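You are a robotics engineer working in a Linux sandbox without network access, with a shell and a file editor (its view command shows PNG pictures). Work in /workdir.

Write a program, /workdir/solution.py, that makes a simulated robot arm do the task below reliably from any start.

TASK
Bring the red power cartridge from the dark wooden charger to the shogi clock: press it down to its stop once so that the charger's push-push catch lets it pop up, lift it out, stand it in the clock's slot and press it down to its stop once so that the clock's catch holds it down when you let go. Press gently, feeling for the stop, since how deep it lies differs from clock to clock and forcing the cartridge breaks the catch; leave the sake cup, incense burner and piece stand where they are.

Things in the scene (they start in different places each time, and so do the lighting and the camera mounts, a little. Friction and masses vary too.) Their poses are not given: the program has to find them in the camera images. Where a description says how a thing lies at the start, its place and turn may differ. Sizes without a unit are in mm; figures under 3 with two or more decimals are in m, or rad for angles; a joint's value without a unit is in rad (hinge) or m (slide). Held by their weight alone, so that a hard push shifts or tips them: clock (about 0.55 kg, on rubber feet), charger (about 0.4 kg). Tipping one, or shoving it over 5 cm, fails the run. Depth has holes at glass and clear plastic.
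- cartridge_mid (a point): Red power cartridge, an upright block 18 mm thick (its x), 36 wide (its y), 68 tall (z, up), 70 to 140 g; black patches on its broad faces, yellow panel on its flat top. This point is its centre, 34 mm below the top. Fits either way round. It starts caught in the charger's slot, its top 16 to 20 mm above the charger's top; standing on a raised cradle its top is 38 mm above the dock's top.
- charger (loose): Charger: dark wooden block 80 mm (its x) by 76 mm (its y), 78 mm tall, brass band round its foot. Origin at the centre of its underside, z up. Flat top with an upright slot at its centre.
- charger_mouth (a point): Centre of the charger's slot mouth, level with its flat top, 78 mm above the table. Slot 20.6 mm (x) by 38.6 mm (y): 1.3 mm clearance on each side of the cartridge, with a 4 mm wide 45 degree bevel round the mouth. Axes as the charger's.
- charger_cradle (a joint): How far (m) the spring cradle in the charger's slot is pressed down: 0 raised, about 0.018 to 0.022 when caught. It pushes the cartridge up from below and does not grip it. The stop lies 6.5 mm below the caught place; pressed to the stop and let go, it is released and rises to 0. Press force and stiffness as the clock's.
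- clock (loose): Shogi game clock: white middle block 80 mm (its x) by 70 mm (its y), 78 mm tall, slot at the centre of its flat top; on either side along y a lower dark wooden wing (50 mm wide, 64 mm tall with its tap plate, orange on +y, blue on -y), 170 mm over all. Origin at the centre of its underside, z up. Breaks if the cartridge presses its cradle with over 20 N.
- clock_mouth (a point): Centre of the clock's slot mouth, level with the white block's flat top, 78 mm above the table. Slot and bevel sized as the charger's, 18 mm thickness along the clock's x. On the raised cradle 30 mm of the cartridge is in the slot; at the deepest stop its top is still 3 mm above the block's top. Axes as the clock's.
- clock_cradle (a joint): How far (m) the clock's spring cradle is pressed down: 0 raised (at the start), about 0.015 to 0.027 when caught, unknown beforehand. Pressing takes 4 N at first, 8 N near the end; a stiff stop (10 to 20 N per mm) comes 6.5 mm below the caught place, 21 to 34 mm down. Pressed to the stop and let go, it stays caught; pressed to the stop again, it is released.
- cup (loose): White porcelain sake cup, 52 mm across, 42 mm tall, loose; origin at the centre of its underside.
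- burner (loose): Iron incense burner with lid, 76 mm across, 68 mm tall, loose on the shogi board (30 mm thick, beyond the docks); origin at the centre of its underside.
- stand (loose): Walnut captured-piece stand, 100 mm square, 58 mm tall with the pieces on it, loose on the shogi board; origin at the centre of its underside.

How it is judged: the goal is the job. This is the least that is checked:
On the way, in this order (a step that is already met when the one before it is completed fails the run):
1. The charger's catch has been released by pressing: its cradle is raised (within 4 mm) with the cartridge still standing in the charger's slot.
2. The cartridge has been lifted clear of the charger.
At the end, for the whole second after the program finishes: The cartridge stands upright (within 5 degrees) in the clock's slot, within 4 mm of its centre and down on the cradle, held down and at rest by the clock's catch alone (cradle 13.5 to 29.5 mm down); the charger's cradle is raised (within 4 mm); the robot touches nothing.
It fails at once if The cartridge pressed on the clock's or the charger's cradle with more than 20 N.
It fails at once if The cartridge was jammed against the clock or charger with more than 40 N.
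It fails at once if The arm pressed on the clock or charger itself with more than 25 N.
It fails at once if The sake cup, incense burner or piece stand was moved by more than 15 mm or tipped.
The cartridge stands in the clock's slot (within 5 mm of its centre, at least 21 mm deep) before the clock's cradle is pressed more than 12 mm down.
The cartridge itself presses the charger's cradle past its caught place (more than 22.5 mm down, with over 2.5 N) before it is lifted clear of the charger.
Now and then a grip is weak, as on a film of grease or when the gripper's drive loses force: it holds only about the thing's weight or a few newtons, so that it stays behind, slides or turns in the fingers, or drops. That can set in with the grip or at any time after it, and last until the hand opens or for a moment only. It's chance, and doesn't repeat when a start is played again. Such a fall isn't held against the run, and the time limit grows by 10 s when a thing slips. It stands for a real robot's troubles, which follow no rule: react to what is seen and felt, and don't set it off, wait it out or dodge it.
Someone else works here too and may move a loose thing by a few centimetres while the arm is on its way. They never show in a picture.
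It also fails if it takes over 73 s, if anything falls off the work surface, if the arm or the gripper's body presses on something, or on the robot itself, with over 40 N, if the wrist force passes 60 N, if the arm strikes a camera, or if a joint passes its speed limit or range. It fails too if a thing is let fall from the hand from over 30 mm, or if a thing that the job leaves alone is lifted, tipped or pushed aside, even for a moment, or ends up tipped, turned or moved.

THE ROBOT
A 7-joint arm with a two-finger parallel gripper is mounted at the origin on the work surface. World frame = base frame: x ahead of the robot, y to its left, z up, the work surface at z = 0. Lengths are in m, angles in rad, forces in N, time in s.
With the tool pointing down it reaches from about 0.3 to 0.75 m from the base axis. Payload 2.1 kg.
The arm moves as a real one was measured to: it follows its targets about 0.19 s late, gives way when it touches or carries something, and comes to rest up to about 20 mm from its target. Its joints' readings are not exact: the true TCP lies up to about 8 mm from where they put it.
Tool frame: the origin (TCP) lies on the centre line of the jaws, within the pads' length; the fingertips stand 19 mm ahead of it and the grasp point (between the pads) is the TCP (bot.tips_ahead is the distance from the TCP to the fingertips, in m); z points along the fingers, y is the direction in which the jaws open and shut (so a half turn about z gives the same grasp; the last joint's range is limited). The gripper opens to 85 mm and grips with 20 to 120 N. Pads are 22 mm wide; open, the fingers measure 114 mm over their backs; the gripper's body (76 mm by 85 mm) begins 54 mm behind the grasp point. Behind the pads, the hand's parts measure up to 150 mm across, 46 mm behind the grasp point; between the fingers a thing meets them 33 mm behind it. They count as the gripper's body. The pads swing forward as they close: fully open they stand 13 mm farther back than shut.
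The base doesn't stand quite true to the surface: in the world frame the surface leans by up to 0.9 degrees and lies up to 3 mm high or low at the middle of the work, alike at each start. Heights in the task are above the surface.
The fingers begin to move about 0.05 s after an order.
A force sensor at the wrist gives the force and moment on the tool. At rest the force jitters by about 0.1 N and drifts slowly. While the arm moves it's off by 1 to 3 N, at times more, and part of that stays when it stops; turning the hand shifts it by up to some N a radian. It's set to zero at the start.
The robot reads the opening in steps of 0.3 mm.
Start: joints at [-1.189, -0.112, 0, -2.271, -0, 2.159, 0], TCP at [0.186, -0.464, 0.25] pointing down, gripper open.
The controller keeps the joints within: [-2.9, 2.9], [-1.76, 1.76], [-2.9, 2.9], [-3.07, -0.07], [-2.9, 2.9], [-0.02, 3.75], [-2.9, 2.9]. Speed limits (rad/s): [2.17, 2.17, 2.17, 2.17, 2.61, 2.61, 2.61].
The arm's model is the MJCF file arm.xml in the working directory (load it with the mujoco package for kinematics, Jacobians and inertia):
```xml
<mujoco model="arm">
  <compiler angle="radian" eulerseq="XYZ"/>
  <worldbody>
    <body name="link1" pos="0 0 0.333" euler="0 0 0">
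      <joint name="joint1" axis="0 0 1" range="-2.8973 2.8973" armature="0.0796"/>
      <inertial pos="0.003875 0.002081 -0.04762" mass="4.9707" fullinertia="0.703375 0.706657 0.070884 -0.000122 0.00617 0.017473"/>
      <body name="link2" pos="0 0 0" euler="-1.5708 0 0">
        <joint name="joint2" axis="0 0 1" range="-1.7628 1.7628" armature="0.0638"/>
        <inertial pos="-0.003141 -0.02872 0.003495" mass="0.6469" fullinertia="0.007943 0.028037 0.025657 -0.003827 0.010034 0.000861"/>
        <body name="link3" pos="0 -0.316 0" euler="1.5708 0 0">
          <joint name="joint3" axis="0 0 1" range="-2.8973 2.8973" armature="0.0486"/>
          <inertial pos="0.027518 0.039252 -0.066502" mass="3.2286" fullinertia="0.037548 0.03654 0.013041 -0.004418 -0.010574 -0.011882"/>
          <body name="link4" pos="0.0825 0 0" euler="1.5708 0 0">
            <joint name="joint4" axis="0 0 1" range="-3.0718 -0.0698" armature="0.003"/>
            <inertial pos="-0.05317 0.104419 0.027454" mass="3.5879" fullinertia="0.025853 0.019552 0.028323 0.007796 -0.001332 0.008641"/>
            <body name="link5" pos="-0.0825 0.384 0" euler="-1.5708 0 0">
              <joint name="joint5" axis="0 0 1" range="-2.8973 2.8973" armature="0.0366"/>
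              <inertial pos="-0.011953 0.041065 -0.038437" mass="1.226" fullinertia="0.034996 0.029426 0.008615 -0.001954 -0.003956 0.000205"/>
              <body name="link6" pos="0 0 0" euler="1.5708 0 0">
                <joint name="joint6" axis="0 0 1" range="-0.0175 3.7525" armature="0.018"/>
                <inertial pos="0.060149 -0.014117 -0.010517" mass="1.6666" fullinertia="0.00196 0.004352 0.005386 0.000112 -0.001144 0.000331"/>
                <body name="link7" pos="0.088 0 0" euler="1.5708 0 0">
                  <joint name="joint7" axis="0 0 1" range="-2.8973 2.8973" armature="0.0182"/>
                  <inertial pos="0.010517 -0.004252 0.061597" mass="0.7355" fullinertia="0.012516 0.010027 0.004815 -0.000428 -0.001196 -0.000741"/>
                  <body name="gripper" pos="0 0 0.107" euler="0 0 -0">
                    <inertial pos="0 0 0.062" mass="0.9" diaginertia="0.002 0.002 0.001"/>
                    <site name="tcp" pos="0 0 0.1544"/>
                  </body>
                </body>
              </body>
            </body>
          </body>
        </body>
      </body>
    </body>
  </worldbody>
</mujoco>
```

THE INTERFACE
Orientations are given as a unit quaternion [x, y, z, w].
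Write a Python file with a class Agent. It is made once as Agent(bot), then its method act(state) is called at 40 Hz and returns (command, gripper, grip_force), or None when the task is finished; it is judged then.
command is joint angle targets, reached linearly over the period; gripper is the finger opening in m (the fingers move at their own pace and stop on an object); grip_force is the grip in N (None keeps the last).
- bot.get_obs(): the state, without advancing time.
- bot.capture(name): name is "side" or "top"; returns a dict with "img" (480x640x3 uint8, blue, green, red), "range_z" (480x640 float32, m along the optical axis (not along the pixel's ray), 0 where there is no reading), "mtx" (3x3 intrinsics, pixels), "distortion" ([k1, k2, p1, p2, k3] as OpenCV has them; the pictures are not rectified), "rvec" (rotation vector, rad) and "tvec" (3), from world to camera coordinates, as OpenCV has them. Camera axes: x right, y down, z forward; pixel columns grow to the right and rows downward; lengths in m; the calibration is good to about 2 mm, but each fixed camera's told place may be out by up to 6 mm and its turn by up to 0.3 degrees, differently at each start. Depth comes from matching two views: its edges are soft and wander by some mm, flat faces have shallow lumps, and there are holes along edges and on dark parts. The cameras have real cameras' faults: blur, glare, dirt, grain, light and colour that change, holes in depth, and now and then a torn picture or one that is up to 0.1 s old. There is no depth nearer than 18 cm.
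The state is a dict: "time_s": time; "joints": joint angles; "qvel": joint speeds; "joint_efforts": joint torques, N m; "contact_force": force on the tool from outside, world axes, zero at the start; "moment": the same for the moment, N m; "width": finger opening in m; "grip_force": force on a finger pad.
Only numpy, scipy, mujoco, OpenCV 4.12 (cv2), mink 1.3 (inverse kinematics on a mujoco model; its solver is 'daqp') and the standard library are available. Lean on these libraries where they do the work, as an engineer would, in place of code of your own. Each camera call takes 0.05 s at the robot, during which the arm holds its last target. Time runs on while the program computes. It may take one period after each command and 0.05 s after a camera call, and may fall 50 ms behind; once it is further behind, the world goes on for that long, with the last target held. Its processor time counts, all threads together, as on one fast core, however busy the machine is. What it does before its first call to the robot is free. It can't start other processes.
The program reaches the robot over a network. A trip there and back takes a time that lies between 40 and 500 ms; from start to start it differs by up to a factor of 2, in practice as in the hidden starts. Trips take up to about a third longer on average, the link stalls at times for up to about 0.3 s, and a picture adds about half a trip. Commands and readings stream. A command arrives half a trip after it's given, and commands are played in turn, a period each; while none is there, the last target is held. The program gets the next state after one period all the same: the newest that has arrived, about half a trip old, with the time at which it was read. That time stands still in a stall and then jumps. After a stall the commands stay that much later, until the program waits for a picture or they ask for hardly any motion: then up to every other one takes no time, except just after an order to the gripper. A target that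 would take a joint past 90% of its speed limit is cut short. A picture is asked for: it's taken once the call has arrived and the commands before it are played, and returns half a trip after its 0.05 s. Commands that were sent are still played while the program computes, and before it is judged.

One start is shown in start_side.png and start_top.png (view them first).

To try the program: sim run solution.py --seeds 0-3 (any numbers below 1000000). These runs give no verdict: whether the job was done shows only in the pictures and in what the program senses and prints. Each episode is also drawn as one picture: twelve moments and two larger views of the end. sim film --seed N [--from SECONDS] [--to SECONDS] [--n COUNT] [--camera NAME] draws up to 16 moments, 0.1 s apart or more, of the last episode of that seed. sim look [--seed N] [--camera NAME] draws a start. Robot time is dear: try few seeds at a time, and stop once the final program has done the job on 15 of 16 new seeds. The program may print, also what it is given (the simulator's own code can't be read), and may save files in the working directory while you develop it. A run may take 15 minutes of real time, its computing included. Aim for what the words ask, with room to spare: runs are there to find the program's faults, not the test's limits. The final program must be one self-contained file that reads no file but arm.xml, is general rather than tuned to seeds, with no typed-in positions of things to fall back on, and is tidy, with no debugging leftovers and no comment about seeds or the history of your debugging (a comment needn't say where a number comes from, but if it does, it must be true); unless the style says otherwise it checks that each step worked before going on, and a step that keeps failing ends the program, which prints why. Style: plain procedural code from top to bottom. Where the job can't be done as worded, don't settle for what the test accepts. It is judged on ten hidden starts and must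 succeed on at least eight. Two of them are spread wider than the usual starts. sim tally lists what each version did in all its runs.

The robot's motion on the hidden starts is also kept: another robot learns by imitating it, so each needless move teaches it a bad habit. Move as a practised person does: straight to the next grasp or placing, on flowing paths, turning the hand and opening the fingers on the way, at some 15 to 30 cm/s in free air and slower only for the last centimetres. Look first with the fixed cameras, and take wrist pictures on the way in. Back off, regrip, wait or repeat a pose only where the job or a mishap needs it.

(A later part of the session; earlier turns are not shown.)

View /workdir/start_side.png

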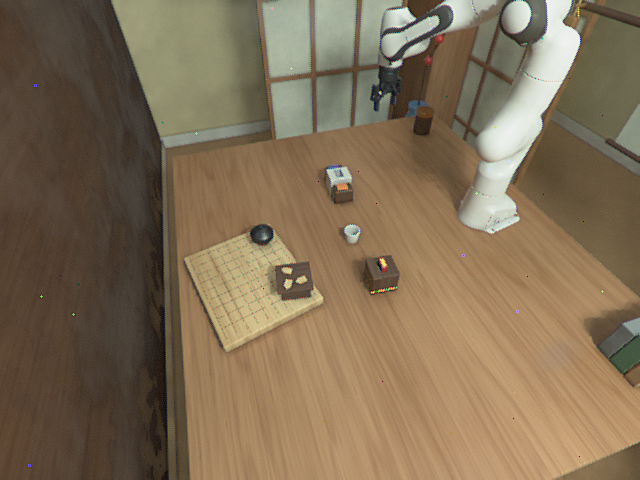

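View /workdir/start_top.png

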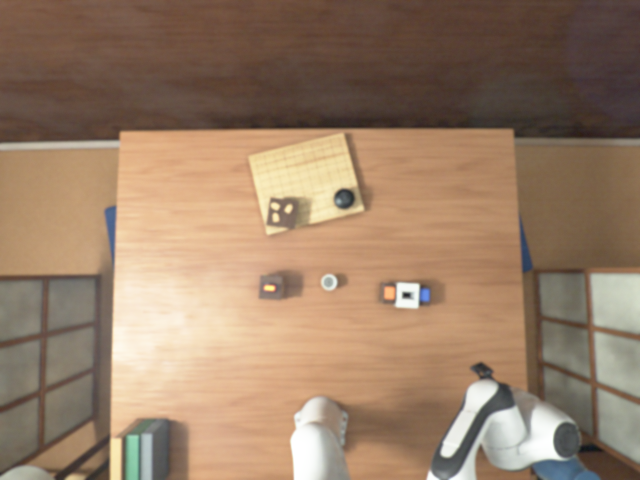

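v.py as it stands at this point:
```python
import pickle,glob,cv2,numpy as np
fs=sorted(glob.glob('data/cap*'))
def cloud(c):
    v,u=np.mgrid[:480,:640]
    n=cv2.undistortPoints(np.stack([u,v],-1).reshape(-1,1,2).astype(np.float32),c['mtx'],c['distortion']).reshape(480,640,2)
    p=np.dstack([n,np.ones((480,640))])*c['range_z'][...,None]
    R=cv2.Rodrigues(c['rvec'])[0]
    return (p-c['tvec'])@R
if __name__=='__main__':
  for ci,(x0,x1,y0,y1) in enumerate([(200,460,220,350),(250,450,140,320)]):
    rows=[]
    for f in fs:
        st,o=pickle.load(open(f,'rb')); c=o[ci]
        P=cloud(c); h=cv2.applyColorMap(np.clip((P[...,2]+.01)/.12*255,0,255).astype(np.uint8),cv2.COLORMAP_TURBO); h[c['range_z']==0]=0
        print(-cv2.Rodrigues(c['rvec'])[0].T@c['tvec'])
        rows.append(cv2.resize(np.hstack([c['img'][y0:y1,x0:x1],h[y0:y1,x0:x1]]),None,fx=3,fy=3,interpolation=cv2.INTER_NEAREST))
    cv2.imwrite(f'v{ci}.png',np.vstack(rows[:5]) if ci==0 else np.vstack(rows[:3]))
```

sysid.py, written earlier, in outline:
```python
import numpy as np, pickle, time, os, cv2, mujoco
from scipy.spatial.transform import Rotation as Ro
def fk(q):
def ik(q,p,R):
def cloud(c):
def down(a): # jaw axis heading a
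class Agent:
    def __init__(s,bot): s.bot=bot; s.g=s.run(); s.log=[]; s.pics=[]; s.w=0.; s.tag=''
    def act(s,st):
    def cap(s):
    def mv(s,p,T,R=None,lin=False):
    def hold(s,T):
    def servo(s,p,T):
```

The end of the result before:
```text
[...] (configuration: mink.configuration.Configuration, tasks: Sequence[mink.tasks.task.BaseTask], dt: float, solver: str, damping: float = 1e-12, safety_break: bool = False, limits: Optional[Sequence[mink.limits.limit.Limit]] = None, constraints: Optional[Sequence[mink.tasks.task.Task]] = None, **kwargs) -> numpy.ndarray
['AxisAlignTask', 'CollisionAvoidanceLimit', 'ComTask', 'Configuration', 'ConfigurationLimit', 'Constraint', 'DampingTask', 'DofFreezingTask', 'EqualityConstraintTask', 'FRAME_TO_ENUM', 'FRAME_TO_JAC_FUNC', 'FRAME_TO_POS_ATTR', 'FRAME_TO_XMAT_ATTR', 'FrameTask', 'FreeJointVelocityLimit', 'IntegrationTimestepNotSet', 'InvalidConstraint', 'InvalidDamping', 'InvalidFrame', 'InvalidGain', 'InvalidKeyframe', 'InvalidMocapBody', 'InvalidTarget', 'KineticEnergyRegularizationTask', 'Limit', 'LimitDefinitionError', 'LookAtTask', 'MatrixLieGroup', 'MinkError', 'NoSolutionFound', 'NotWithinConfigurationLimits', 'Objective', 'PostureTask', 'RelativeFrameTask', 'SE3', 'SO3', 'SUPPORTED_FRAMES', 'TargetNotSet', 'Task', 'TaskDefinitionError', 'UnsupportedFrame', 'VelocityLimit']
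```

```bash
cd /workdir; ls . data; cat > d.py <<'E'
from v import *
from scipy.optimize import least_squares
np.set_printoptions(precision=2,suppress=True,linewidth=160)
ims=[]
for f in fs:
    st,o=pickle.load(open(f,'rb')); row=[];im=[]
    for c in (o[0],o[2],o[1],o[3]):
        P=cloud(c); m=(P[...,0]>.25)&(P[...,0]<.7)&(abs(P[...,1])<.45)&(abs(P[...,2])<.025)
        t=P[m][::5]; A=np.c_[t[:,0]-.5,t[:,1],np.ones(len(t))]
        k=least_squares(lambda k:A@k-t[:,2],np.zeros(3),loss='cauchy',f_scale=.003).x; row.append(k*1e3)
        h=P[...,2]-(P[...,0]-.5)*k[0]-P[...,1]*k[1]-k[2]
        im.append(cv2.applyColorMap(np.clip(128+h*128/.008,0,255).astype(np.uint8),cv2.COLORMAP_TURBO)[110:420,130:530])
    print(*row); ims.append(np.hstack(im))
cv2.imwrite('v0.png',np.vstack(ims[:3]))
E
python d.py
```

View /workdir/v0.png

```text
.:
a.py
arm.xml
b.py
c.py
cap.py
data
p.png
pics
plot.py
start_side.png
start_top.png
sysid.py
sysid2.py
v.py
v0.png
v1.png

data:
cap0_1799188514800260109.pkl
cap1_1799188514842881682.pkl
cap2_1799188514905984916.pkl
cap3_1799188515157135581.pkl
cap4_1799188520927161379.pkl
cap5_1799188521043301432.pkl
sys_1799188615987684990.pkl
sys_1799188731965274859.pkl
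[-11.6   -4.77  -1.24] [-9.91 -4.97 -1.29] [-12.6  -11.22   0.14] [-11.86 -11.27   0.19]
[ -9.78 -13.01   1.47] [ -9.86 -12.94   1.35] [ -8.87 -14.58   6.17] [ -9.35 -15.03   6.19]
[-6.49 -9.03  3.88] [-5.02 -9.5   4.08] [-3.7  -7.67  0.23] [-4.14 -7.93  0.42]
[-10.21  -8.62   1.59] [-9.85 -8.27  1.76] [-14.14  -7.15   4.14] [-13.18  -7.18   4.05]
[ -8.8  -10.27  -5.07] [ -9.52 -10.41  -5.11] [-10.47  -6.89  -3.35] [-9.76 -7.38 -3.35]
[-9.38 -9.62  0.62] [-8.65 -8.94  0.73] [-7.34 -6.81  1.8 ] [-7.92 -7.01  1.69]
```

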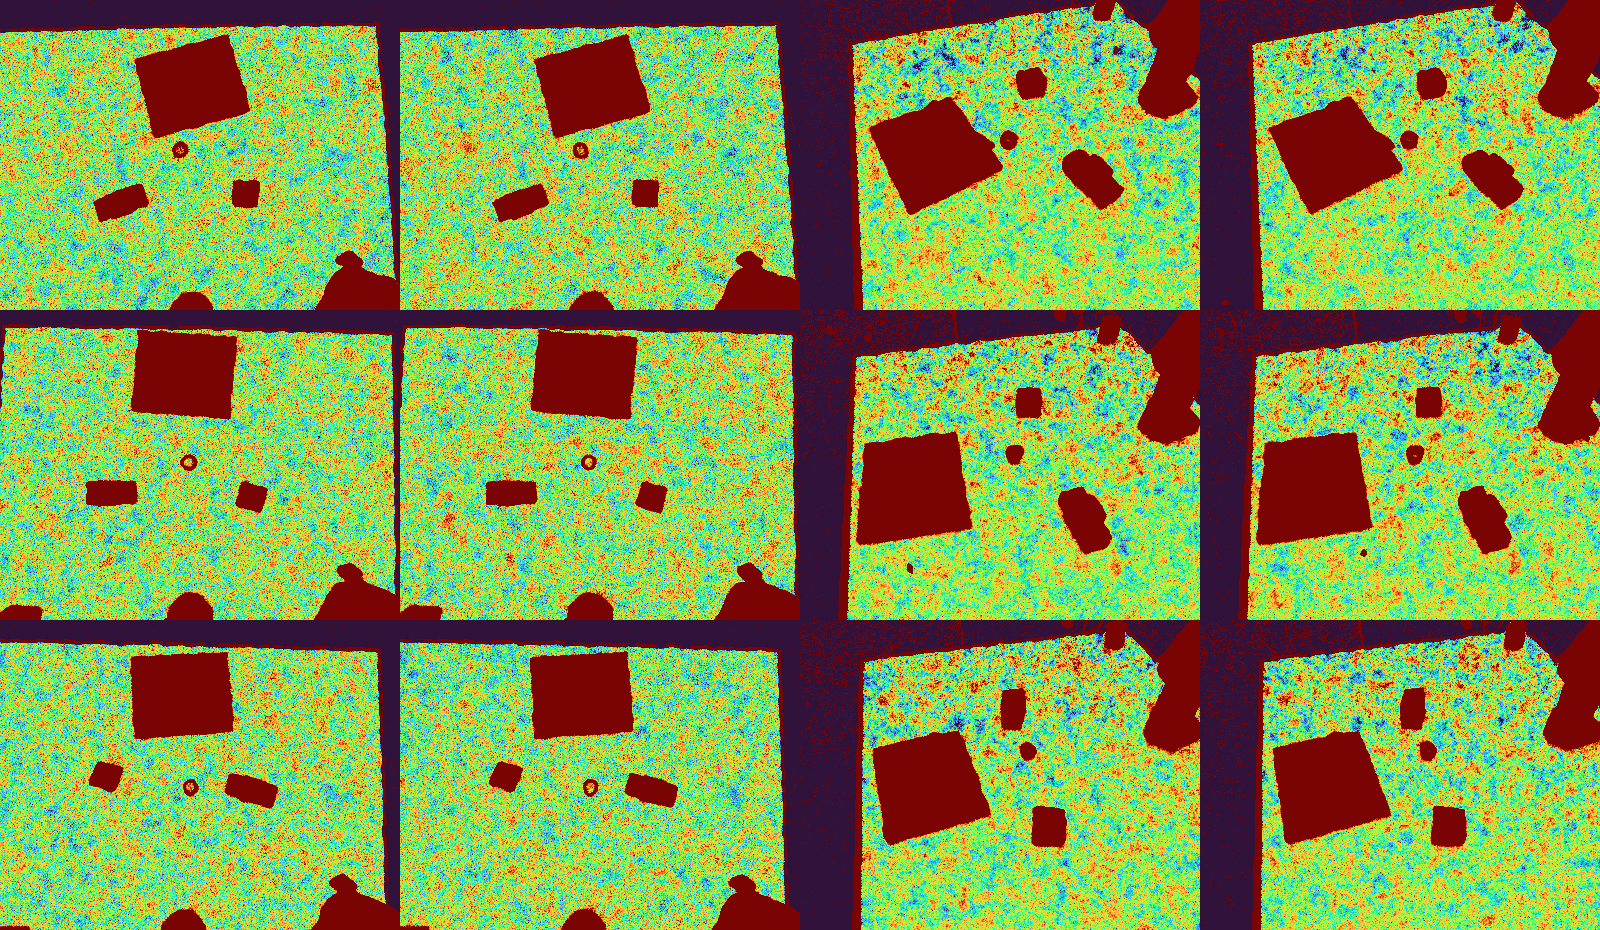

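```bash
cd /workdir; cat > vis.py <<'E'
from types import SimpleNamespace
import cv2, numpy as np
from scipy.spatial.transform import Rotation
MM=1e-3
UP=np.array([0,0,1.])
DOCK_TOP=78*MM
CARTRIDGE=np.array([18,36,68])*MM
#<<
# ---------------------------------------------------------------- shapes
# A shape is a list of (corner points, colour) patches, painted in order.

TABLE, DARK_WOOD, BLACK = (80, 110, 150), (55, 62, 85), (42, 42, 40)
WHITE, GREY, SLOT = (205, 210, 205), (150, 152, 150), (95, 98, 95)
RED, YELLOW, ORANGE, BLUE = (52, 52, 175), (100, 200, 215), (75, 125, 215), (170, 90, 65)


def turn(yaw):
    return Rotation.from_rotvec(yaw * UP).as_matrix()


def placed(shape, pos, rot):
    return [(points @ rot.T + pos, colour) for points, colour in shape]


def rectangle(centre, size):
    """Corners of an axis-aligned rectangle; one of the three sizes is 0."""
    a, b = (row for row in np.diag(size) / 2 if row.any())
    return centre + np.array([a + b, a - b, -a - b, b - a])


def box(centre, size, eye, side_colour, top_colour):
    """The faces of a box that can be seen from the point eye."""
    faces = []
    for axis in np.eye(3):
        normal = axis * np.sign(axis @ (eye - centre))
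        middle = centre + normal * size / 2
        if normal @ (eye - middle) > 0:
            colour = top_colour if normal[2] > 0 else side_colour
            faces.append((rectangle(middle, size * (1 - axis)), colour))
    return faces


def cartridge_shape(eye, pos, rot):
    eye = (eye - pos) @ rot / MM
    shape = box(np.zeros(3), CARTRIDGE / MM, eye, RED, RED)
    if abs(eye[0]) > 9:
        shape.append((rectangle([9 * np.sign(eye[0]), 0, 18], [0, 26, 22]), BLACK))
    if eye[2] > 34:
        shape.append((rectangle([0, 0, 34], [13, 30, 0]), YELLOW))
    return placed(shape, pos, rot * MM)


def charger_shape(eye, pos, rot):
    """The charger with the cartridge caught in it."""
    block = box(39 * UP, [80, 76, 78], (eye - pos) @ rot / MM, DARK_WOOD, DARK_WOOD)
    return placed(block, pos, rot * MM) + cartridge_shape(eye, pos + 62 * MM * UP, rot, DOCK_TOP)


def clock_shape(eye, pos, rot):
    eye = (eye - pos) @ rot / MM
    wings = [box(np.array([0, 60 * side, 30]), [72, 50, 60], eye, DARK_WOOD, DARK_WOOD)
             + [(rectangle([0, 60 * side, 64], [44, 34, 0]), colour)]
             for side, colour in ((-1, BLUE), (1, ORANGE))]
    far, near = wings if eye[1] > 0 else wings[::-1]
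    middle = box(39 * UP, [80, 70, 78], eye, GREY, WHITE)
    middle += [(rectangle(78 * UP, [28.6, 46.6, 0]), GREY),
               (rectangle(74 * UP, [20.6, 38.6, 0]), SLOT)]
    return placed(far + middle + near, pos, rot * MM)


def hand_shape(pos, rot, width):
    """Wrist, gripper body and finger linkages at the given opening."""
    def drum(radius, z0, z1):
        angles = np.linspace(0, 2 * np.pi, 20, endpoint=False)
        return np.array([[radius * np.cos(a), radius * np.sin(a), z]
                         for a in angles for z in (z0, z1)])

    def bar(a, b, breadth, half):
        return np.array([[x, y + dy, z + dz] for y, z in (a, b)
                         for x in (-breadth / 2, breadth / 2)
                         for dy, dz in ((half, 0), (-half, 0), (0, half), (0, -half))])

    gap = width / 2 / MM
    swing = np.arcsin((gap - 5.5) / 57.5)
    root, inner = np.array([13, -83]), np.array([gap + 7.7, 57.5 * np.cos(swing) - 83])
    outer, drive = inner + [18, -6.5], np.array([30.6, -89])
    knuckle = drive + 31.8 * np.array([np.cos(0.57 - swing), np.sin(0.57 - swing)])
    pad = np.array([[x, y, z] for x in (-11, 11) for y in (gap, gap + 8)
                    for z in (inner[1], inner[1] + 45)])
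    finger = [bar(root, inner, 36, 6), bar(drive, knuckle, 22, 8), bar(knuckle, outer, 22, 7),
              bar(outer, inner, 22, 7), bar(outer, inner + [0, 14], 15, 6), pad]
    shape = [(drum(42, -200, -155), WHITE), (drum(37.5, -155, -108), BLACK),
             (bar([-22, -92], [22, -92], 36, 18), BLACK)]
    shape += [(part * [1, side, 1], BLACK) for part in finger for side in (-1, 1)]
    return placed(shape[1:] + shape[:1], pos, rot * MM)
#>>
def cartridge_shape(eye,pos,rot,floor=0,f=cartridge_shape):
    return [(np.maximum(p,[-9,-9,floor]),c) for p,c in f(eye,pos,rot)]

def level_camera(shot):
    v,u=np.mgrid[:480,:640].astype(np.float32)
    xy=cv2.undistortPoints(np.dstack([u,v]).reshape(-1,1,2),shot['mtx'],shot['distortion']).reshape(480,640,2)
    rays=np.dstack([xy,np.ones_like(u)])
    rot=cv2.Rodrigues(shot['rvec'])[0]; eye=-rot.T@shot['tvec']
    p=(rays[::4,::4]*shot['range_z'][::4,::4,None]).reshape(-1,3)@rot+eye-[.5,0,0]
    p=p[(abs(p)<[.25,.45,.03]).all(1)]; A=np.c_[p[:,:2],np.ones(len(p))]; k=np.array([0,0,np.median(p[:,2])])
    for tol in (.015,.008,.006):
        s=abs(A@k-p[:,2])<tol; k=np.linalg.lstsq(A[s],p[s,2],rcond=None)[0]
    L=Rotation.from_rotvec([-k[1],k[0],0]).as_matrix()
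    eye=L@(eye-[.5,0,k[2]])+[.5,0,0]; rot=rot@L.T
    return SimpleNamespace(eye=eye,rot=rot,rays=(rays@rot).astype(np.float32),mtx=shot['mtx'],dist=shot['distortion'],plane=k,img=shot['img'],depth=shot['range_z'],L=L)
def project(c,p):
    return cv2.projectPoints((np.atleast_2d(p)-c.eye)@c.rot.T,np.zeros(3),np.zeros(3),c.mtx,c.dist)[0][:,0]
def paint(c,shape,corner,size,bg):
    im=np.empty((size[1]*4,size[0]*4,3),np.uint8); cv2.rectangle(im,(0,0),im.shape[1::-1],bg,-1)
    if shape:
      px=((project(c,np.vstack([p for p,_ in shape]))-corner+.5)*4-.5)*16
      for pts,(_,col) in zip(np.split(px.astype(np.int32),np.cumsum([len(p) for p,_ in shape])),shape):
        cv2.fillConvexPoly(im,cv2.convexHull(pts),col,shift=4)
    return cv2.resize(im,tuple(size),interpolation=cv2.INTER_AREA)
def contrast(im,w):
    f=cv2.transform(im.astype(np.float32),np.array([[.4,.4,.2],[.5,-1,.5],[-.5,0,.5]])*np.array(w)[:,None])
    return np.tanh((cv2.GaussianBlur(f,(0,0),.9)-cv2.GaussianBlur(f,(0,0),2.2))/15)
def match(c,shape,reach,hidden=(),w=(1,1,1),dbg=None):
    px=project(c,np.vstack([p for p,_ in shape])); corner=px.min(0).astype(int)-5; size=px.max(0).astype(int)+7-corner
    drawn=paint(c,shape,corner,size,TABLE); t=contrast(drawn,w)
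    grow=lambda s,n:cv2.dilate((s!=TABLE).any(2).astype(np.uint8),np.ones((n,n)))
    mask=grow(drawn,5)>grow(paint(c,hidden,corner,size,TABLE),3)
    crop=cv2.getRectSubPix(c.img,tuple(size+2*reach),tuple(corner+(size-1)/2))
    s=cv2.matchTemplate(contrast(crop,w),t,cv2.TM_CCORR_NORMED,mask=mask.astype(np.uint8))
    _,best,_,(u,v)=cv2.minMaxLoc(s[1:-1,1:-1]); 
    pk=lambda a,b,c_:np.clip((a-c_)/(2*min(a+c_-2*b,-1e-6)),-1,1)
    sh=np.array([u+1+pk(*s[v+1,u:u+3]),v+1+pk(*s[v:v+3,u+1])])-reach
    if dbg is not None: dbg.append(cv2.resize(np.vstack([crop[reach:-reach,reach:-reach],drawn*mask[...,None]]),None,fx=4,fy=4,interpolation=cv2.INTER_NEAREST))
    return sh,best
def slide(c,pos,sh):
    a=project(c,pos+np.array([[0,0,0],[MM,0,0],[0,MM,0]])); return pos+np.r_[np.linalg.solve((a[1:]-a[0]).T,sh)*MM,0]
def locate(c,fn,pos,reach,z=0,**k):
    for r in (reach,2,2):
        sh,s=match(c,fn(pos),r,**k); pos=slide(c,pos+z*UP,sh)-z*UP
    return pos,s
def fit(c,fn,pos,yaw,reach,**k):
    for step in (.08,.04):
        pos,s=locate(c,lambda p:fn(c.eye,p,turn(yaw)),pos,reach,.07,**k); reach=2
        ys=step*np.arange(-2,3); sc=[match(c,fn(c.eye,pos,turn(yaw+y)),2,**k)[1] for y in ys]; a,b,_=np.polyfit(ys,sc,2); yaw+=np.clip(-b/2/min(a,-1e-6),ys[0],ys[-1])
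    return pos,yaw,s
def blobs(c):
    P=c.rays*c.depth[...,None]+c.eye
    m=((P[...,2]>.048)&(P[...,2]<.125)&(P[...,0]>.2)&(np.hypot(P[...,0],P[...,1])<.85)).astype(np.uint8)
    n,l,st,_=cv2.connectedComponentsWithStats(m)
    for i in range(1,n):
        if st[i,4]>250:
            ce,sz,a=cv2.minAreaRect(P[l==i][:,:2].astype(np.float32)*1000); yield np.r_[ce,0]/1000,sorted(sz),np.radians((a+45)%90-45)
def tile(ims,n,fn):
    h=max(i.shape[0] for i in ims); w=max(i.shape[1] for i in ims); ims=[np.pad(i,((0,h-i.shape[0]),(0,w-i.shape[1]),(0,0))) for i in ims]; ims+=[ims[0]*0]*(-len(ims)%n)
    cv2.imwrite(fn,np.vstack([np.hstack(ims[i:i+n]) for i in range(0,len(ims),n)]))
E
cat > e.py <<'E'
from vis import *; import pickle,glob,time
from sysid import fk
np.set_printoptions(precision=1,suppress=True,linewidth=160); cv2.setNumThreads(1)
D=[]
for f in sorted(glob.glob('data/cap*')):
    st,o=pickle.load(open(f,'rb')); t0=time.time(); cs=[level_camera(c) for c in o[:2]]; B=list(blobs(cs[0])); print('t',time.time()-t0); res={}
    for pos,sz,yaw in B:
        fn=clock_shape if sz[1]>140 else charger_shape
        if sz[0]>98: continue
        out=[]
        for i,c in enumerate(o):
            C=cs[i%2]; C.img=c['img']; t0=time.time(); p,y,s=fit(C,fn,pos,yaw,8); t0=time.time()-t0; out.append(np.r_[p[:2]*1e3,np.degrees(y),s*100])
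            if i<2 and out[0][3]>55: match(C,fn(C.eye,p,turn(y)),2,dbg=D)
        out=np.array(out); print(fn.__name__[:5],np.array(sz),out[::2].mean(0),out[::2].std(0),out[1::2].mean(0),out[1::2].std(0),round(t0,3))
        if out[0,3]>55: res[fn]=out
    dd=res[clock_shape]-res[charger_shape]; print('  dist',np.hypot(dd[:,0],dd[:,1]))
tile(D[:12],6,'v0.png'); D=[]
for f in sorted(glob.glob('data/sys*')):
    L,pics=pickle.load(open(f,'rb')); pics=[c for c in pics if c['name']=='side']; C=level_camera(pics[0])
    for c in pics:
        C.img=c['img']; p,R,_=fk(c['st']['joints']); p=C.L@(p-[.5,0,0])+[.5,0,0]; R=C.L@R
        fn=lambda x:hand_shape(x,R,c['st']['width']); x,s=locate(C,fn,p,8); print(p*1e3,(x-p)*1e3,round(s,2)); match(C,fn(x),2,dbg=D)
tile(D[2:7]+D[8:15],6,'v1.png')
E
python e.py
```

View /workdir/v0.png

View /workdir/v1.png

```text
t 0.0768423080444336
charg [78.6 80.7] [ 773.1 -113.7   38.2   27.1] [0.1 0.  0.  0.2] [790.2 -98.1  11.7  15.8] [0.2 0.2 1.4 0.5] 0.037
charg [81.6 84.5] [ 406.5 -188.1   -6.4   67.2] [0.  0.  0.2 0.1] [ 410.3 -197.4   -4.2   71.9] [0.  0.1 0.  0.1] 0.032
clock [ 80.1 169.5] [384.1 250.6  18.2  85. ] [0. 0. 0. 0.] [387.8 239.7  17.6  66.8] [0.  0.  0.  0.2] 0.058
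  dist [439.3 437.6 439.3 437.6 439.3 437.5]
t 0.07770347595214844
charg [ 66.9 107.6] [786.6 148.8   9.3  30.1] [0.  0.1 0.1 0.3] [812.2 131.   12.4  21.9] [0.2 0.  0.1 0.3] 0.041
charg [74.1 79.5] [773.9 -56.3 -31.   22.5] [0.2 0.3 0.6 0.1] [802.1 -95.3 -56.1  13.6] [0.1 0.5 2.2 0.1] 0.04
clock [ 76.7 169.9] [424.6 290.4   3.3  76.8] [0.  0.  0.  0.6] [424.6 295.8   3.2  65.9] [0. 0. 0. 0.] 0.061
charg [79.9 82.6] [ 422.7 -207.2   -3.5   61.9] [0.  0.1 0.8 0.1] [ 424.4 -195.   -13.3   44.8] [0.  0.  0.2 0.4] 0.032
  dist [497.5 490.8 497.7 490.7 497.7 490.8]
t 0.06452631950378418
charg [73.6 76.6] [794.9 -80.4  -9.3  26.5] [0.3 0.5 2.  1. ] [815.2 -69.9   4.4  13.6] [ 2.9 15.3  3.9  0.8] 0.035
charg [82.6 83.7] [543.2 282.6 -17.4  73.6] [0.  0.2 0.6 0.6] [546.9 288.5 -17.5  46. ] [0.  0.  0.1 0. ] 0.037
clock [ 78.9 169.5] [ 503.3 -232.8  -16.6   80.8] [0.  0.  0.  0.1] [ 507.2 -223.8  -17.8   69.3] [0.  0.  0.  0.1] 0.037
  dist [517.  513.9 516.6 513.8 517.1 513.8]
t 0.060333251953125
charg [75.2 76.7] [ 766.5 -118.2  -50.8   22.1] [0.3 0.2 0.  0.3] [ 781.7 -120.   -50.8   20. ] [0.  0.  0.  0.2] 0.037
charg [84.4 86.1] [560.  370.4   9.3  84.8] [0. 0. 0. 0.] [553.2 369.6   8.2  62.2] [0.  0.  0.  0.1] 0.045
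clock [ 80.9 168.2] [ 538.5 -163.5  -19.6   81.2] [0.  0.  0.  0.5] [ 533.3 -157.8  -21.4   73.4] [0. 0. 0. 0.] 0.04
  dist [534.2 527.8 534.3 527.8 534.3 527.8]
t 0.06198287010192871
charg [76.2 77.1] [ 731.6 -137.4   25.3   27.1] [0.1 0.1 0.5 0.2] [ 761.7 -151.6   18.3   15.4] [0.1 0.6 0.1 1. ] 0.039
clock [ 87.5 168.1] [ 568.  -197.   -16.8   83.4] [0. 0. 0. 0.] [ 573.1 -197.3  -19.2   63.5] [0.1 0.1 0.1 0.2] 0.038
charg [80.5 85.3] [529.1 273.5 -12.6  81. ] [0. 0. 0. 0.] [530.5 271.1 -13.1  49. ] [0.  0.1 0.4 0.7] 0.038
  dist [472.1 470.4 472.1 470.4 472.1 470.3]
t 0.06700277328491211
charg [76.4 79.9] [ 776.5 -109.7  -45.2   28.5] [0.  0.2 0.1 0.1] [ 809.4 -128.5  -50.5   17.1] [0.2 0.  0.6 0.4] 0.041
charg [80.4 86.7] [ 627.4 -260.6  -19.    67.5] [0.  0.  0.1 0.1] [ 632.5 -254.1  -17.3   55.5] [0.1 0.1 0.1 0.3] 0.036
clock [ 80.7 167.6] [541.9 187.5  -8.6  79.5] [0.  0.  0.  0.1] [541.6 187.3  -7.8  59.1] [0.  0.  0.  0.1] 0.058
  dist [456.2 450.5 456.2 450.9 456.1 450.7]
[ 185.1 -465.5  242.8] [16.5 21.9  0. ] 0.35
[542.4 283.2 157.5] [5.2 7.1 0. ] 0.37
[542.3 283.3 132.5] [4.6 6.9 0. ] 0.37
[548.1 286.4 154.5] [5. 7. 0.] 0.36
[544.3 284.5 112.9] [5.6 6.9 0. ] 0.34
[549.6 287.2 180.6] [4.9 7.5 0. ] 0.39
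[ 501.5 -233.2  163.6] [ 9.4 15.3  0. ] 0.41
[ 183.2 -466.3  238.6] [0.3 4.  0. ] 0.42
[ 409.5 -250.6  231.8] [-1.5  2.9  0. ] 0.37
[ 416.  -251.3  183.2] [-0.2  6.3  0. ] 0.33
[ 416.2 -251.4  183.3] [-1.5  5.1  0. ] 0.41
[ 419.5 -254.4  225.9] [-2.8  1.2  0. ] 0.43
[546.3 274.3 237.3] [-1.8  0.8  0. ] 0.34
[546.7 275.4 189.3] [-0.7 -1.1  0. ] 0.33
[546.9 275.6 189.4] [-2.2  0.3  0. ] 0.33
[551.2 277.4 233.2] [-2.8  0.3  0. ] 0.47
```

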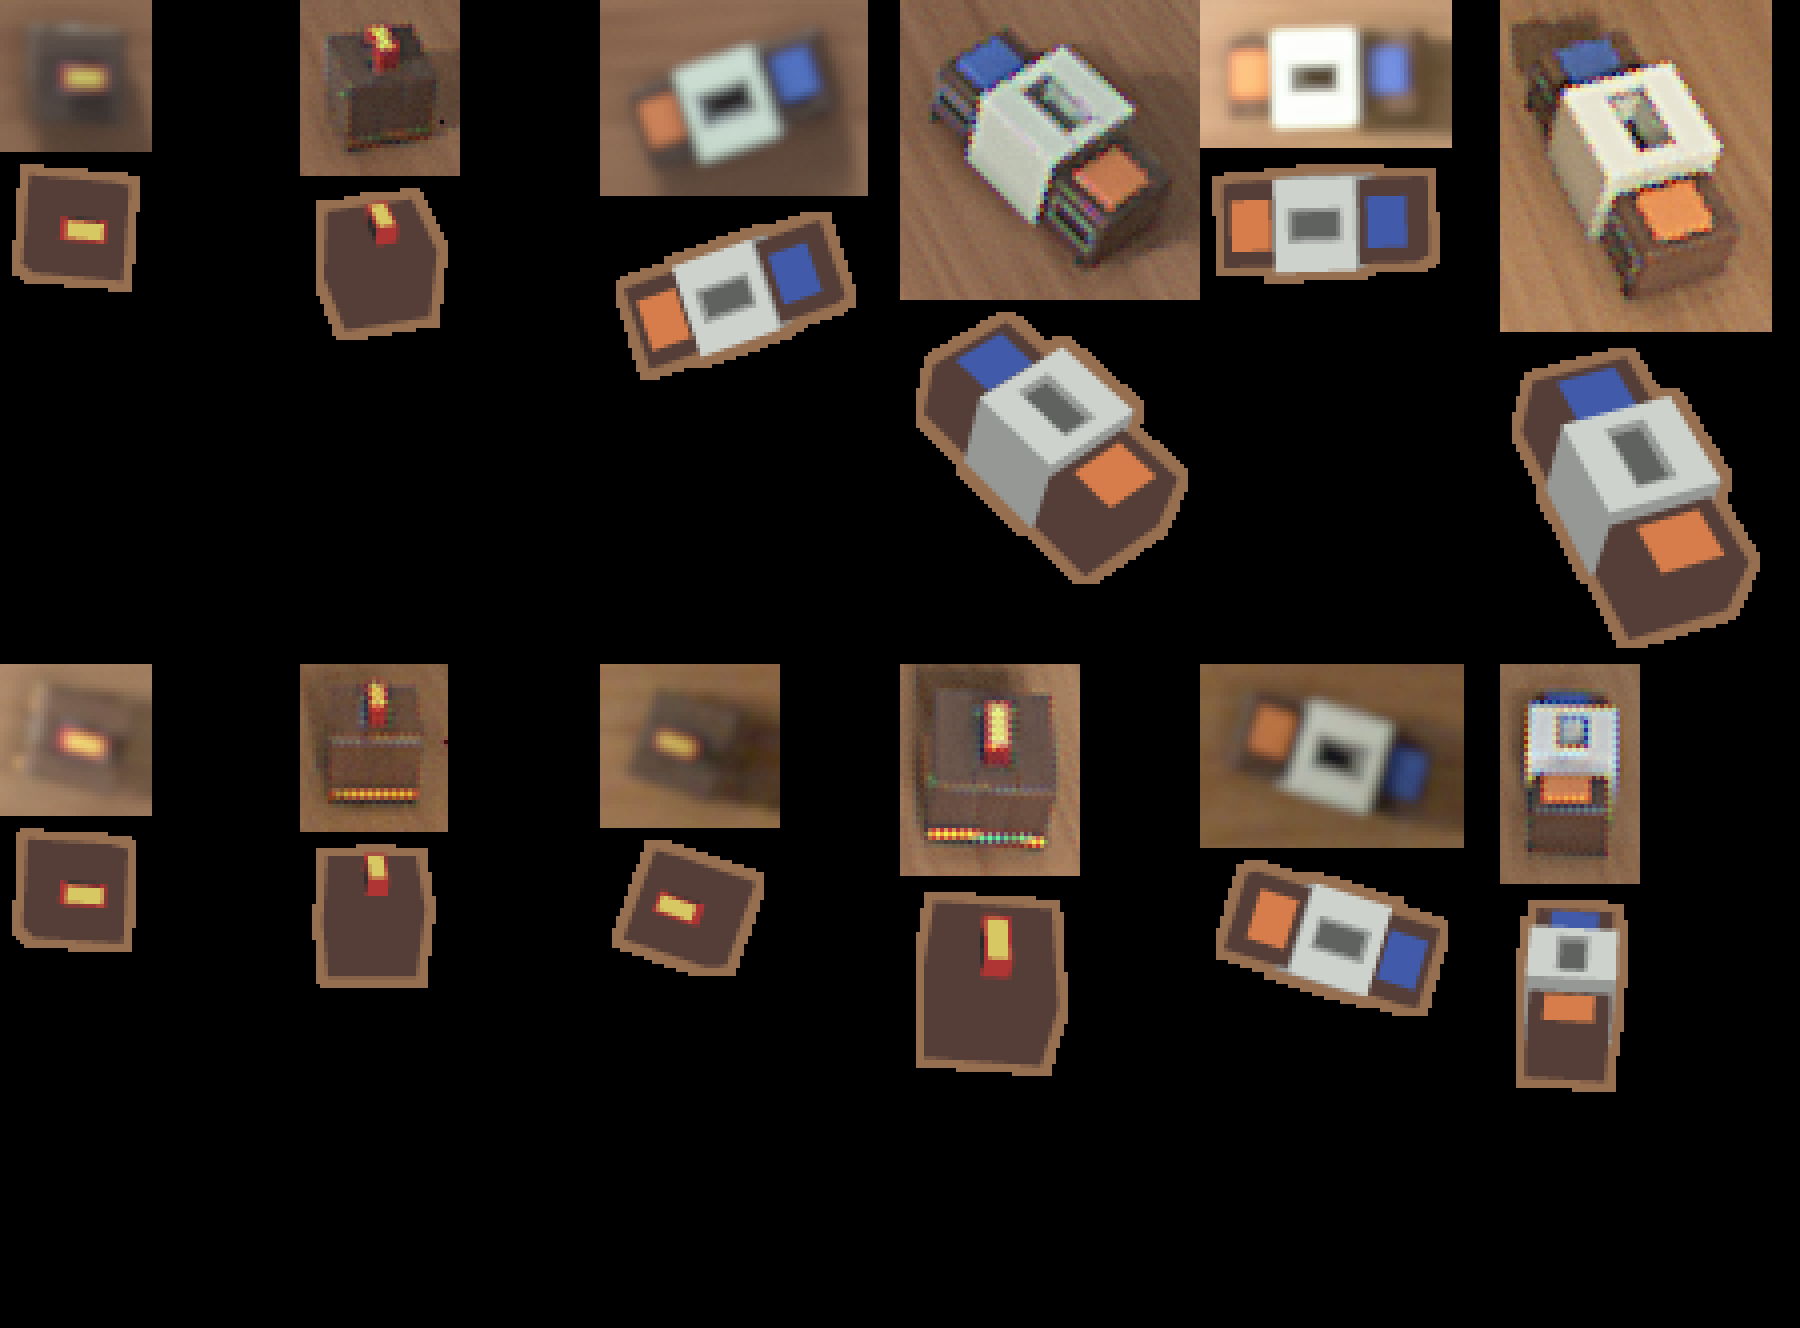

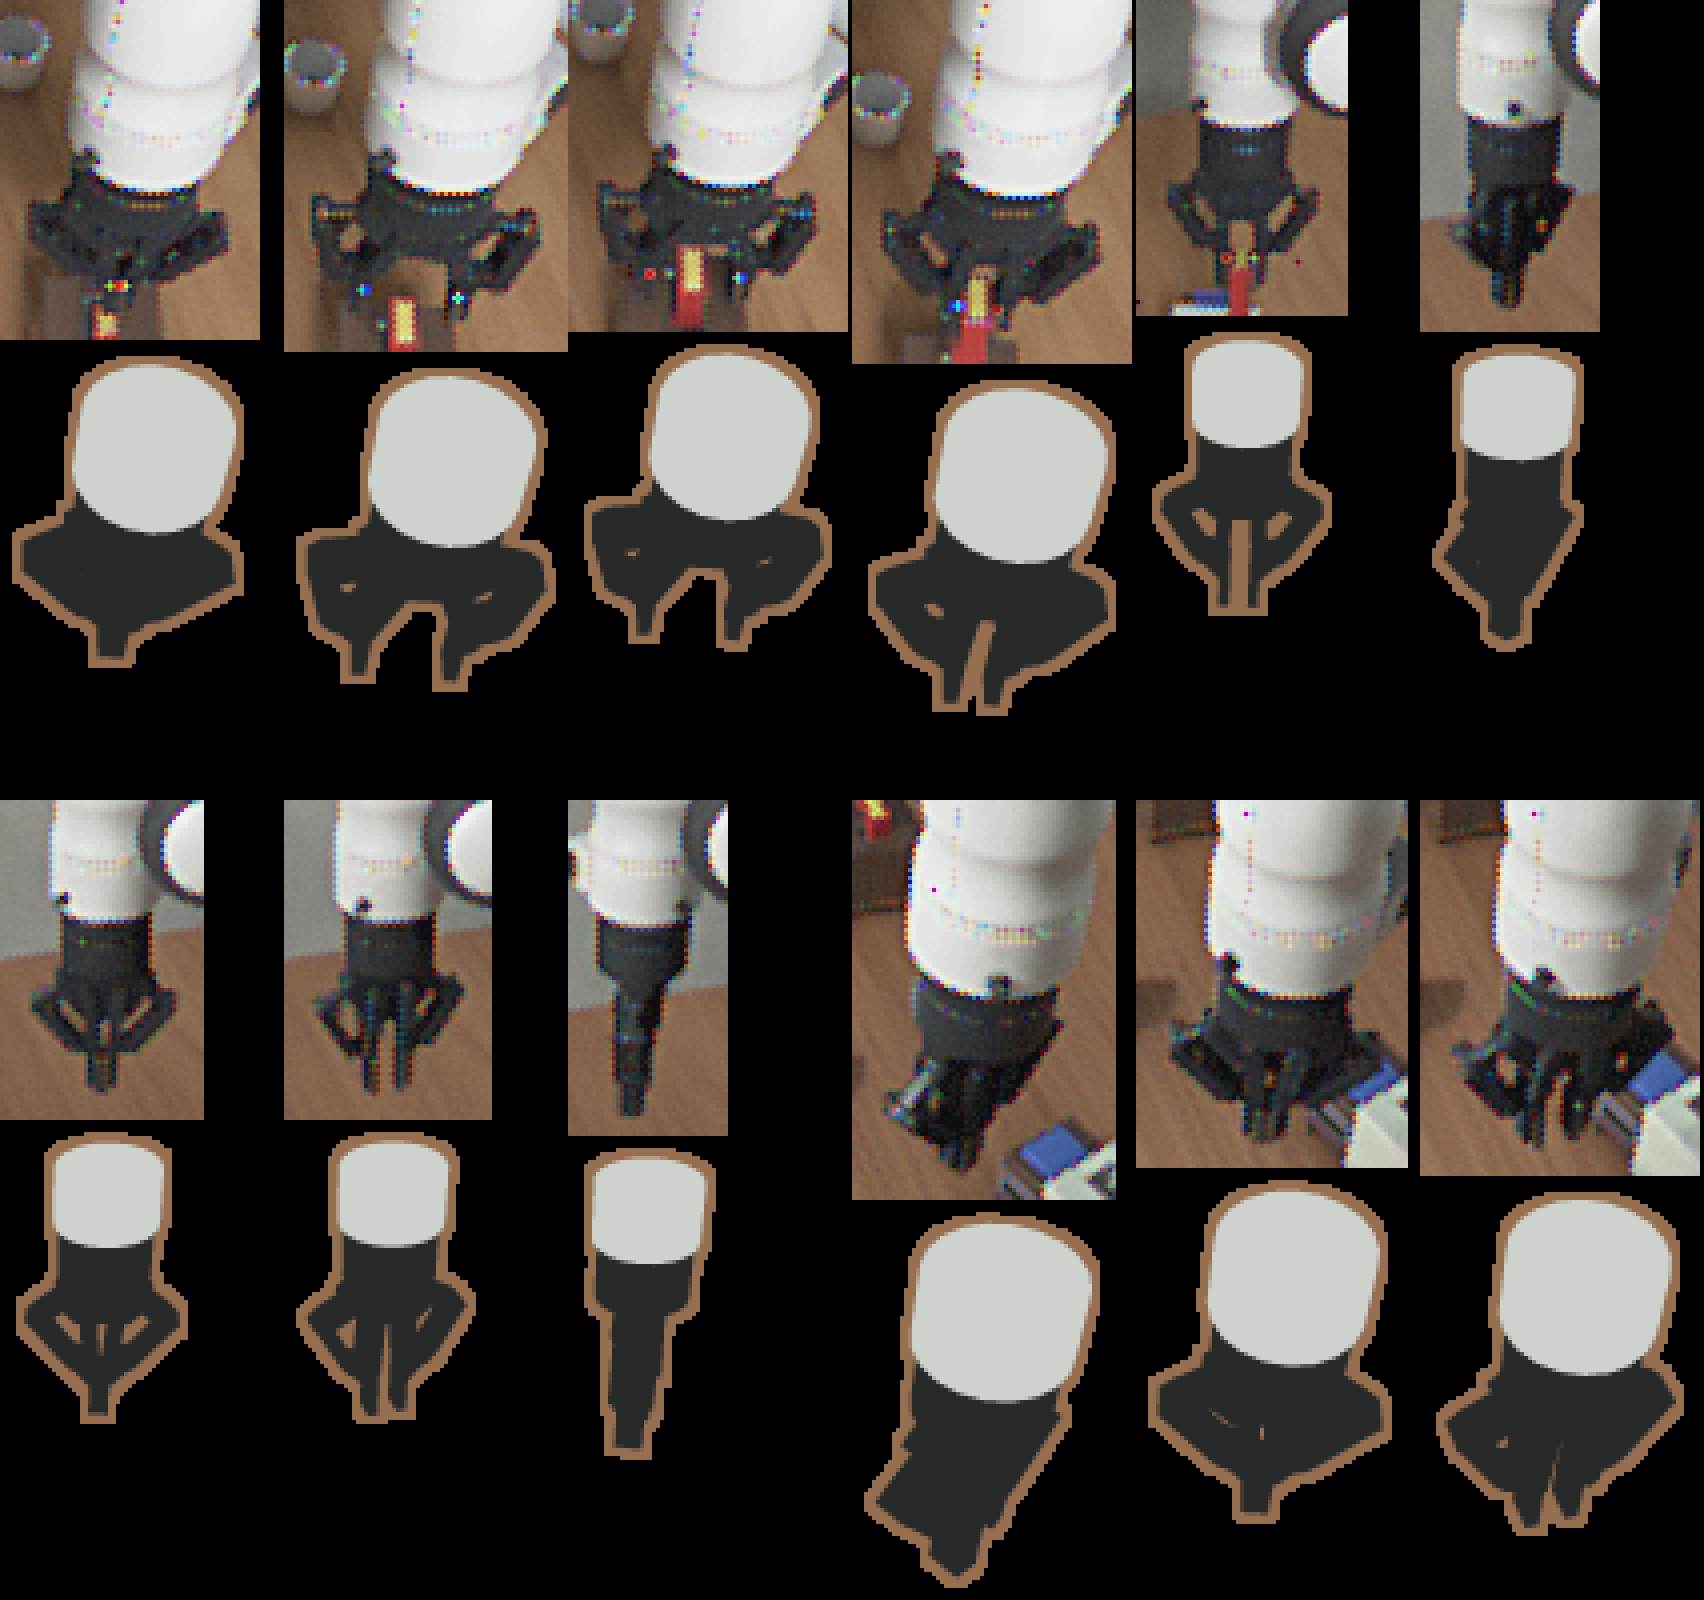

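```bash
cd /workdir; cat > f.py <<'E'
from vis import *; import vis,pickle,glob,sys
from sysid import fk
np.set_printoptions(precision=1,suppress=True,linewidth=160); cv2.setNumThreads(1)
def drum(radius, z0, z1):
    a=np.linspace(0,2*np.pi,20,endpoint=False); return np.array([[radius*np.cos(x),radius*np.sin(x),z] for x in a for z in (z0,z1)])
def bar(a,b,br,h): return np.array([[x,y+dy,z+dz] for y,z in (a,b) for x in (-br/2,br/2) for dy,dz in ((h,0),(-h,0),(0,h),(0,-h))])
def opt(P,score,rounds=(2,2,1,1)):
    best=score(P,True)
    for st in rounds:
        for k in P:
            for d in (st,-st):
                n=0
                while n<6:
                    Q=dict(P); Q[k]+=d*(8 if k[0]=='C' else 1); s=score(Q,False)
                    if s>best+1e-4: best=s; P.update(Q); n+=1
                    else: break
                if n: break
        best=score(P,True); print(round(best,3),P,flush=True)
if sys.argv[1]=='hand':
    def hand(P,pos,rot,width):
        g=SimpleNamespace(**P); gap=width/2/MM; sw=np.arcsin((gap-5.5)/57.5)
        root,inner=np.array([13,-83]),np.array([gap+7.7,57.5*np.cos(sw)-83]); outer,drive=inner+[g.oy,g.oz],np.array([g.dy,g.dz])
        kn=drive+31.8*np.array([np.cos(.57-sw),np.sin(.57-sw)])
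        pad=np.array([[x,y,z] for x in (-11,11) for y in (gap,gap+g.pt) for z in (inner[1],inner[1]+45)])
        fi=[bar(root,inner,g.b1,g.h1),bar(drive,kn,g.b2,g.h2),bar(kn,outer,g.b3,g.h3),bar(outer,inner,g.b4,g.h4),pad]
        s=[(drum(g.r2,-155,g.z2),BLACK),(bar([-g.by,g.bz],[g.by,g.bz],g.bb,g.bh),BLACK)]+[(p*[1,k,1],BLACK) for p in fi for k in (-1,1)]+[(drum(g.r1,-220,g.z1),WHITE)]
        return placed(s,pos,rot*MM)
    S=[]
    for f in sorted(glob.glob('data/sys*')):
        L,pics=pickle.load(open(f,'rb')); pics=[c for c in pics if c['name']=='side']; C=level_camera(pics[0])
        for c in pics[1:]:
            K=SimpleNamespace(**vars(C)); K.img=c['img']; p,R,_=fk(c['st']['joints']); p=C.L@(p-[.5,0,0])+[.5,0,0]; S.append([K,p,C.L@R,c['st']['width'],p])
    def score(P,re):
        o=[]
        for s in S:
            hid=lambda:placed([(drum(50,-230,-180),WHITE)],s[4],s[2]*MM)
            if re: s[4],_=locate(s[0],lambda x:hand(P,x,s[2],s[3]),s[4],8,hidden=hid())
            o.append(match(s[0],hand(P,s[4],s[2],s[3]),2,hidden=hid())[1])
        return np.mean(o)
    P=dict(r1=42,z1=-155,r2=37.5,z2=-108,by=22,bz=-92,bb=36,bh=18,oy=18,oz=-6.5,dy=30.6,dz=-89,pt=8,b1=36,h1=6,b2=22,h2=8,b3=22,h3=7,b4=22,h4=7)
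    opt(P,score)
    for s in S: print(s[1]*1e3,(s[4]-s[1])*1e3)
if sys.argv[1]=='clock':
    def clock(P,eye,pos,rot):
        g=SimpleNamespace(**P); eye=(eye-pos)@rot/MM
        w=[box(np.array([0,60*s,g.wh/2]),[g.wx,50,g.wh],eye,DARK_WOOD,DARK_WOOD)+box(np.array([g.p0,g.pc*s,62]),[g.px,g.py,4],eye,c,c) for s,c in ((-1,BLUE),(1,ORANGE))]
        m=box(39*UP,[80,70,78],eye,(g.Cs,)*3,WHITE)+[(rectangle(78*UP,[28.6,46.6,0]),(g.Cb,)*3),(rectangle(g.sz*UP,[20.6,38.6,0]),(g.Cl,)*3)]
        return placed(w[0]+m+w[1],pos,rot*MM)
    S=[]
    for f in sorted(glob.glob('data/cap*')):
        st,o=pickle.load(open(f,'rb')); cs=[level_camera(c) for c in o[:2]]
        S+=[[cs[1],p,y] for p,sz,y in blobs(cs[0]) if sz[1]>140 and sz[0]<98]
    def score(P,re):
        if re:
            for s in S: s[1],s[2],_=fit(s[0],lambda *a:clock(P,*a),s[1],s[2],8)
        return np.mean([match(c,clock(P,c.eye,p,turn(y)),2)[1] for c,p,y in S])
    opt(dict(wx=72,wh=60,p0=0,pc=60,px=44,py=34,Cs=150,Cb=150,Cl=95,sz=76),score)
    for s in S: print(s[1]*1e3,np.degrees(s[2]))
if sys.argv[1]=='yaw':
    for f in sorted(glob.glob('data/cap*')):
        st,o=pickle.load(open(f,'rb')); cs=[level_camera(c) for c in o[:2]]
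        for p0,sz,y in list(blobs(cs[0])):
          if p0[0]<.68:
            out=[]
            for i,c in enumerate(o):
                C=cs[i%2]; dep=np.where(c['range_z']>0,c['range_z'],cv2.medianBlur(c['range_z'],3)); P=(C.rays*dep[...,None]+C.eye).reshape(-1,3); big=sz[1]>140
                P=P[(np.linalg.norm(P[:,:2]-p0[:2],axis=1)<(.11 if big else .075))&(P[:,2]>.045)&(P[:,2]<.085)]
                ys=np.radians(np.arange(-45,45,.5)); z=(P[:,0]+1j*P[:,1])[:,None]*np.exp(-1j*ys); a,b=np.percentile(z.real,[1,99],axis=0),np.percentile(z.imag,[1,99],axis=0)
                cost=(np.clip(abs(z.real-a.mean(0))-.036,0,.01)**2+np.clip(abs(z.imag-b.mean(0))-(.081 if big else .034),0,.01)**2).sum(0); k=cost.argmin(); ce=(a.mean(0)[k]+1j*b.mean(0)[k])*np.exp(1j*ys[k])
                out.append([ce.real*1e3,ce.imag*1e3,np.degrees(ys[k]),np.degrees(ys[(a[1]-a[0]+b[1]-b[0]).argmin()]),(cv2.minAreaRect(P[:,:2].astype(np.float32)*1e3)[2]+45)%90-45])
            out=np.array(out); print(big,out[::2].mean(0),out[::2].std(0),out[1::2].mean(0),out[1::2].std(0))
E
export OMP_NUM_THREADS=1 OPENBLAS_NUM_THREADS=1; for k in hand clock yaw; do python f.py $k > $k.txt 2>&1 & done; wait; cat hand.txt clock.txt yaw.txt
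```

```text
0.587 {'r1': 38, 'z1': -155, 'r2': 35.5, 'z2': -108, 'by': 18, 'bz': -86, 'bb': 32, 'bh': 20, 'oy': 18, 'oz': -6.5, 'dy': 28.6, 'dz': -85, 'pt': 10, 'b1': 28, 'h1': 6, 'b2': 10, 'h2': 6, 'b3': 24, 'h3': 7, 'b4': 12, 'h4': 7}
0.591 {'r1': 38, 'z1': -155, 'r2': 35.5, 'z2': -108, 'by': 18, 'bz': -84, 'bb': 32, 'bh': 20, 'oy': 18, 'oz': -6.5, 'dy': 28.6, 'dz': -87, 'pt': 10, 'b1': 28, 'h1': 4, 'b2': 10, 'h2': 6, 'b3': 24, 'h3': 7, 'b4': 12, 'h4': 7}
0.592 {'r1': 38, 'z1': -155, 'r2': 35.5, 'z2': -107, 'by': 19, 'bz': -84, 'bb': 32, 'bh': 20, 'oy': 18, 'oz': -6.5, 'dy': 28.6, 'dz': -87, 'pt': 10, 'b1': 28, 'h1': 5, 'b2': 10, 'h2': 6, 'b3': 24, 'h3': 7, 'b4': 12, 'h4': 7}
0.592 {'r1': 38, 'z1': -155, 'r2': 35.5, 'z2': -107, 'by': 19, 'bz': -84, 'bb': 32, 'bh': 20, 'oy': 18, 'oz': -6.5, 'dy': 28.6, 'dz': -87, 'pt': 10, 'b1': 28, 'h1': 5, 'b2': 10, 'h2': 6, 'b3': 24, 'h3': 7, 'b4': 12, 'h4': 7}
[542.4 283.2 157.5] [6.3 9.1 0. ]
[542.3 283.3 132.5] [6.1 8.8 0. ]
[548.1 286.4 154.5] [6.2 9.2 0. ]
[544.3 284.5 112.9] [6.5 8.9 0. ]
[549.6 287.2 180.6] [6.  9.7 0. ]
[ 501.5 -233.2  163.6] [ 9.6 18.1  0. ]
[ 409.5 -250.6  231.8] [-0.8  6.4  0. ]
[ 416.  -251.3  183.2] [-1.1  8.7  0. ]
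[ 416.2 -251.4  183.3] [-1.2  8.2  0. ]
[ 419.5 -254.4  225.9] [-1.5  5.3  0. ]
[546.3 274.3 237.3] [-1.1  3.9  0. ]
[546.7 275.4 189.3] [-2.6  3.4  0. ]
[546.9 275.6 189.4] [-3.   3.3  0. ]
[551.2 277.4 233.2] [-0.9  3.5  0. ]
0.745 {'wx': 68, 'wh': 56, 'p0': 2, 'pc': 60, 'px': 40, 'py': 32, 'Cs': 182, 'Cb': 102, 'Cl': 127, 'sz': 74}
0.758 {'wx': 70, 'wh': 54, 'p0': 4, 'pc': 60, 'px': 40, 'py': 32, 'Cs': 182, 'Cb': 118, 'Cl': 143, 'sz': 74}
0.759 {'wx': 70, 'wh': 54, 'p0': 4, 'pc': 60, 'px': 40, 'py': 33, 'Cs': 182, 'Cb': 126, 'Cl': 143, 'sz': 74}
0.759 {'wx': 70, 'wh': 54, 'p0': 4, 'pc': 60, 'px': 40, 'py': 33, 'Cs': 182, 'Cb': 126, 'Cl': 143, 'sz': 74}
[386.3 238.3   0. ] 17.805488142751052
[423.8 294.6   0. ] 3.3584854965040294
[ 506.1 -225.7    0. ] -16.924248990068126
[ 532.2 -159.2    0. ] -20.40076762362973
[ 572.  -199.1    0. ] -18.05737380765223
[540.3 186.2   0. ] -8.100146315613886
False [ 406.4 -188.9   -4.3   -3.7   -3.7] [0.8 0.5 0.2 2.1 2. ] [ 406.6 -201.8  -13.7   -3.2   -4.1] [ 1.4  0.5 20.4  1.8  1.8]
True [382.9 248.2  19.2  17.3  18.7] [0.5 0.4 0.6 0.6 0.3] [382.5 239.3  14.8  19.8  18.9] [0.6 0.6 1.9 0.6 0.5]
True [422.6 289.3   3.5   3.5   4.4] [0.2 0.6 0.4 0.4 0.5] [422.6 295.3   1.3   3.3   2.3] [0.5 0.9 3.  3.  3.4]
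False [ 421.2 -209.5  -15.2  -15.7  -14.9] [0.3 0.4 1.  0.9 0.9] [ 419.5 -207.4    8.3  -14.3  -15.5] [ 2.2  1.4 30.2  0.6  2. ]
False [543.9 283.9 -18.  -17.2 -16.4] [0.2 0.3 1.1 1.8 1.3] [542.9 283.4 -26.  -18.7 -17.6] [0.5 0.2 0.8 1.5 1.4]
True [ 502.1 -232.2  -14.7  -14.8  -15.7] [0.3 0.6 0.5 0.5 1.1] [ 505.8 -225.4  -16.7  -16.2  -15.8] [0.7 1.5 1.2 2.3 0.8]
False [560.1 372.9  13.   10.3  10.8] [0.5 1.  1.5 0.5 0.9] [551.3 367.1   3.3   8.8   9.7] [0.1 0.6 1.3 1.  1.2]
True [ 538.5 -162.7  -17.7  -18.   -16.5] [0.2 0.3 0.9 0.7 1.8] [ 533.6 -159.1  -21.2  -19.5  -21. ] [0.8 0.5 1.  3.1 1.8]
True [ 567.5 -198.2  -17.3  -16.5  -19. ] [0.2 0.4 0.6 1.2 0.7] [ 573.7 -198.   -19.2  -16.3  -16.7] [0.9 1.5 2.7 2.1 0.6]
False [529.6 275.6 -13.5 -13.2 -15. ] [0.5 0.8 2.9 1.5 1.3] [528.5 267.6 -18.  -10.7 -11.5] [0.4 0.8 9.7 1.3 0.3]
False [ 629.4 -261.8  -18.5  -17.7  -17.8] [0.5 0.5 2.3 1.3 1.3] [ 629.  -262.2   26.3  -22.5  -18.3] [ 2.2  1.2 17.9  1.4  2.1]
True [539.8 187.2  -8.5  -9.7  -5.7] [0.4 0.6 0.  0.9 0.6] [541.1 187.1  -6.7  -7.7  -9.9] [1.  1.6 2.1 2.6 2.5]
```

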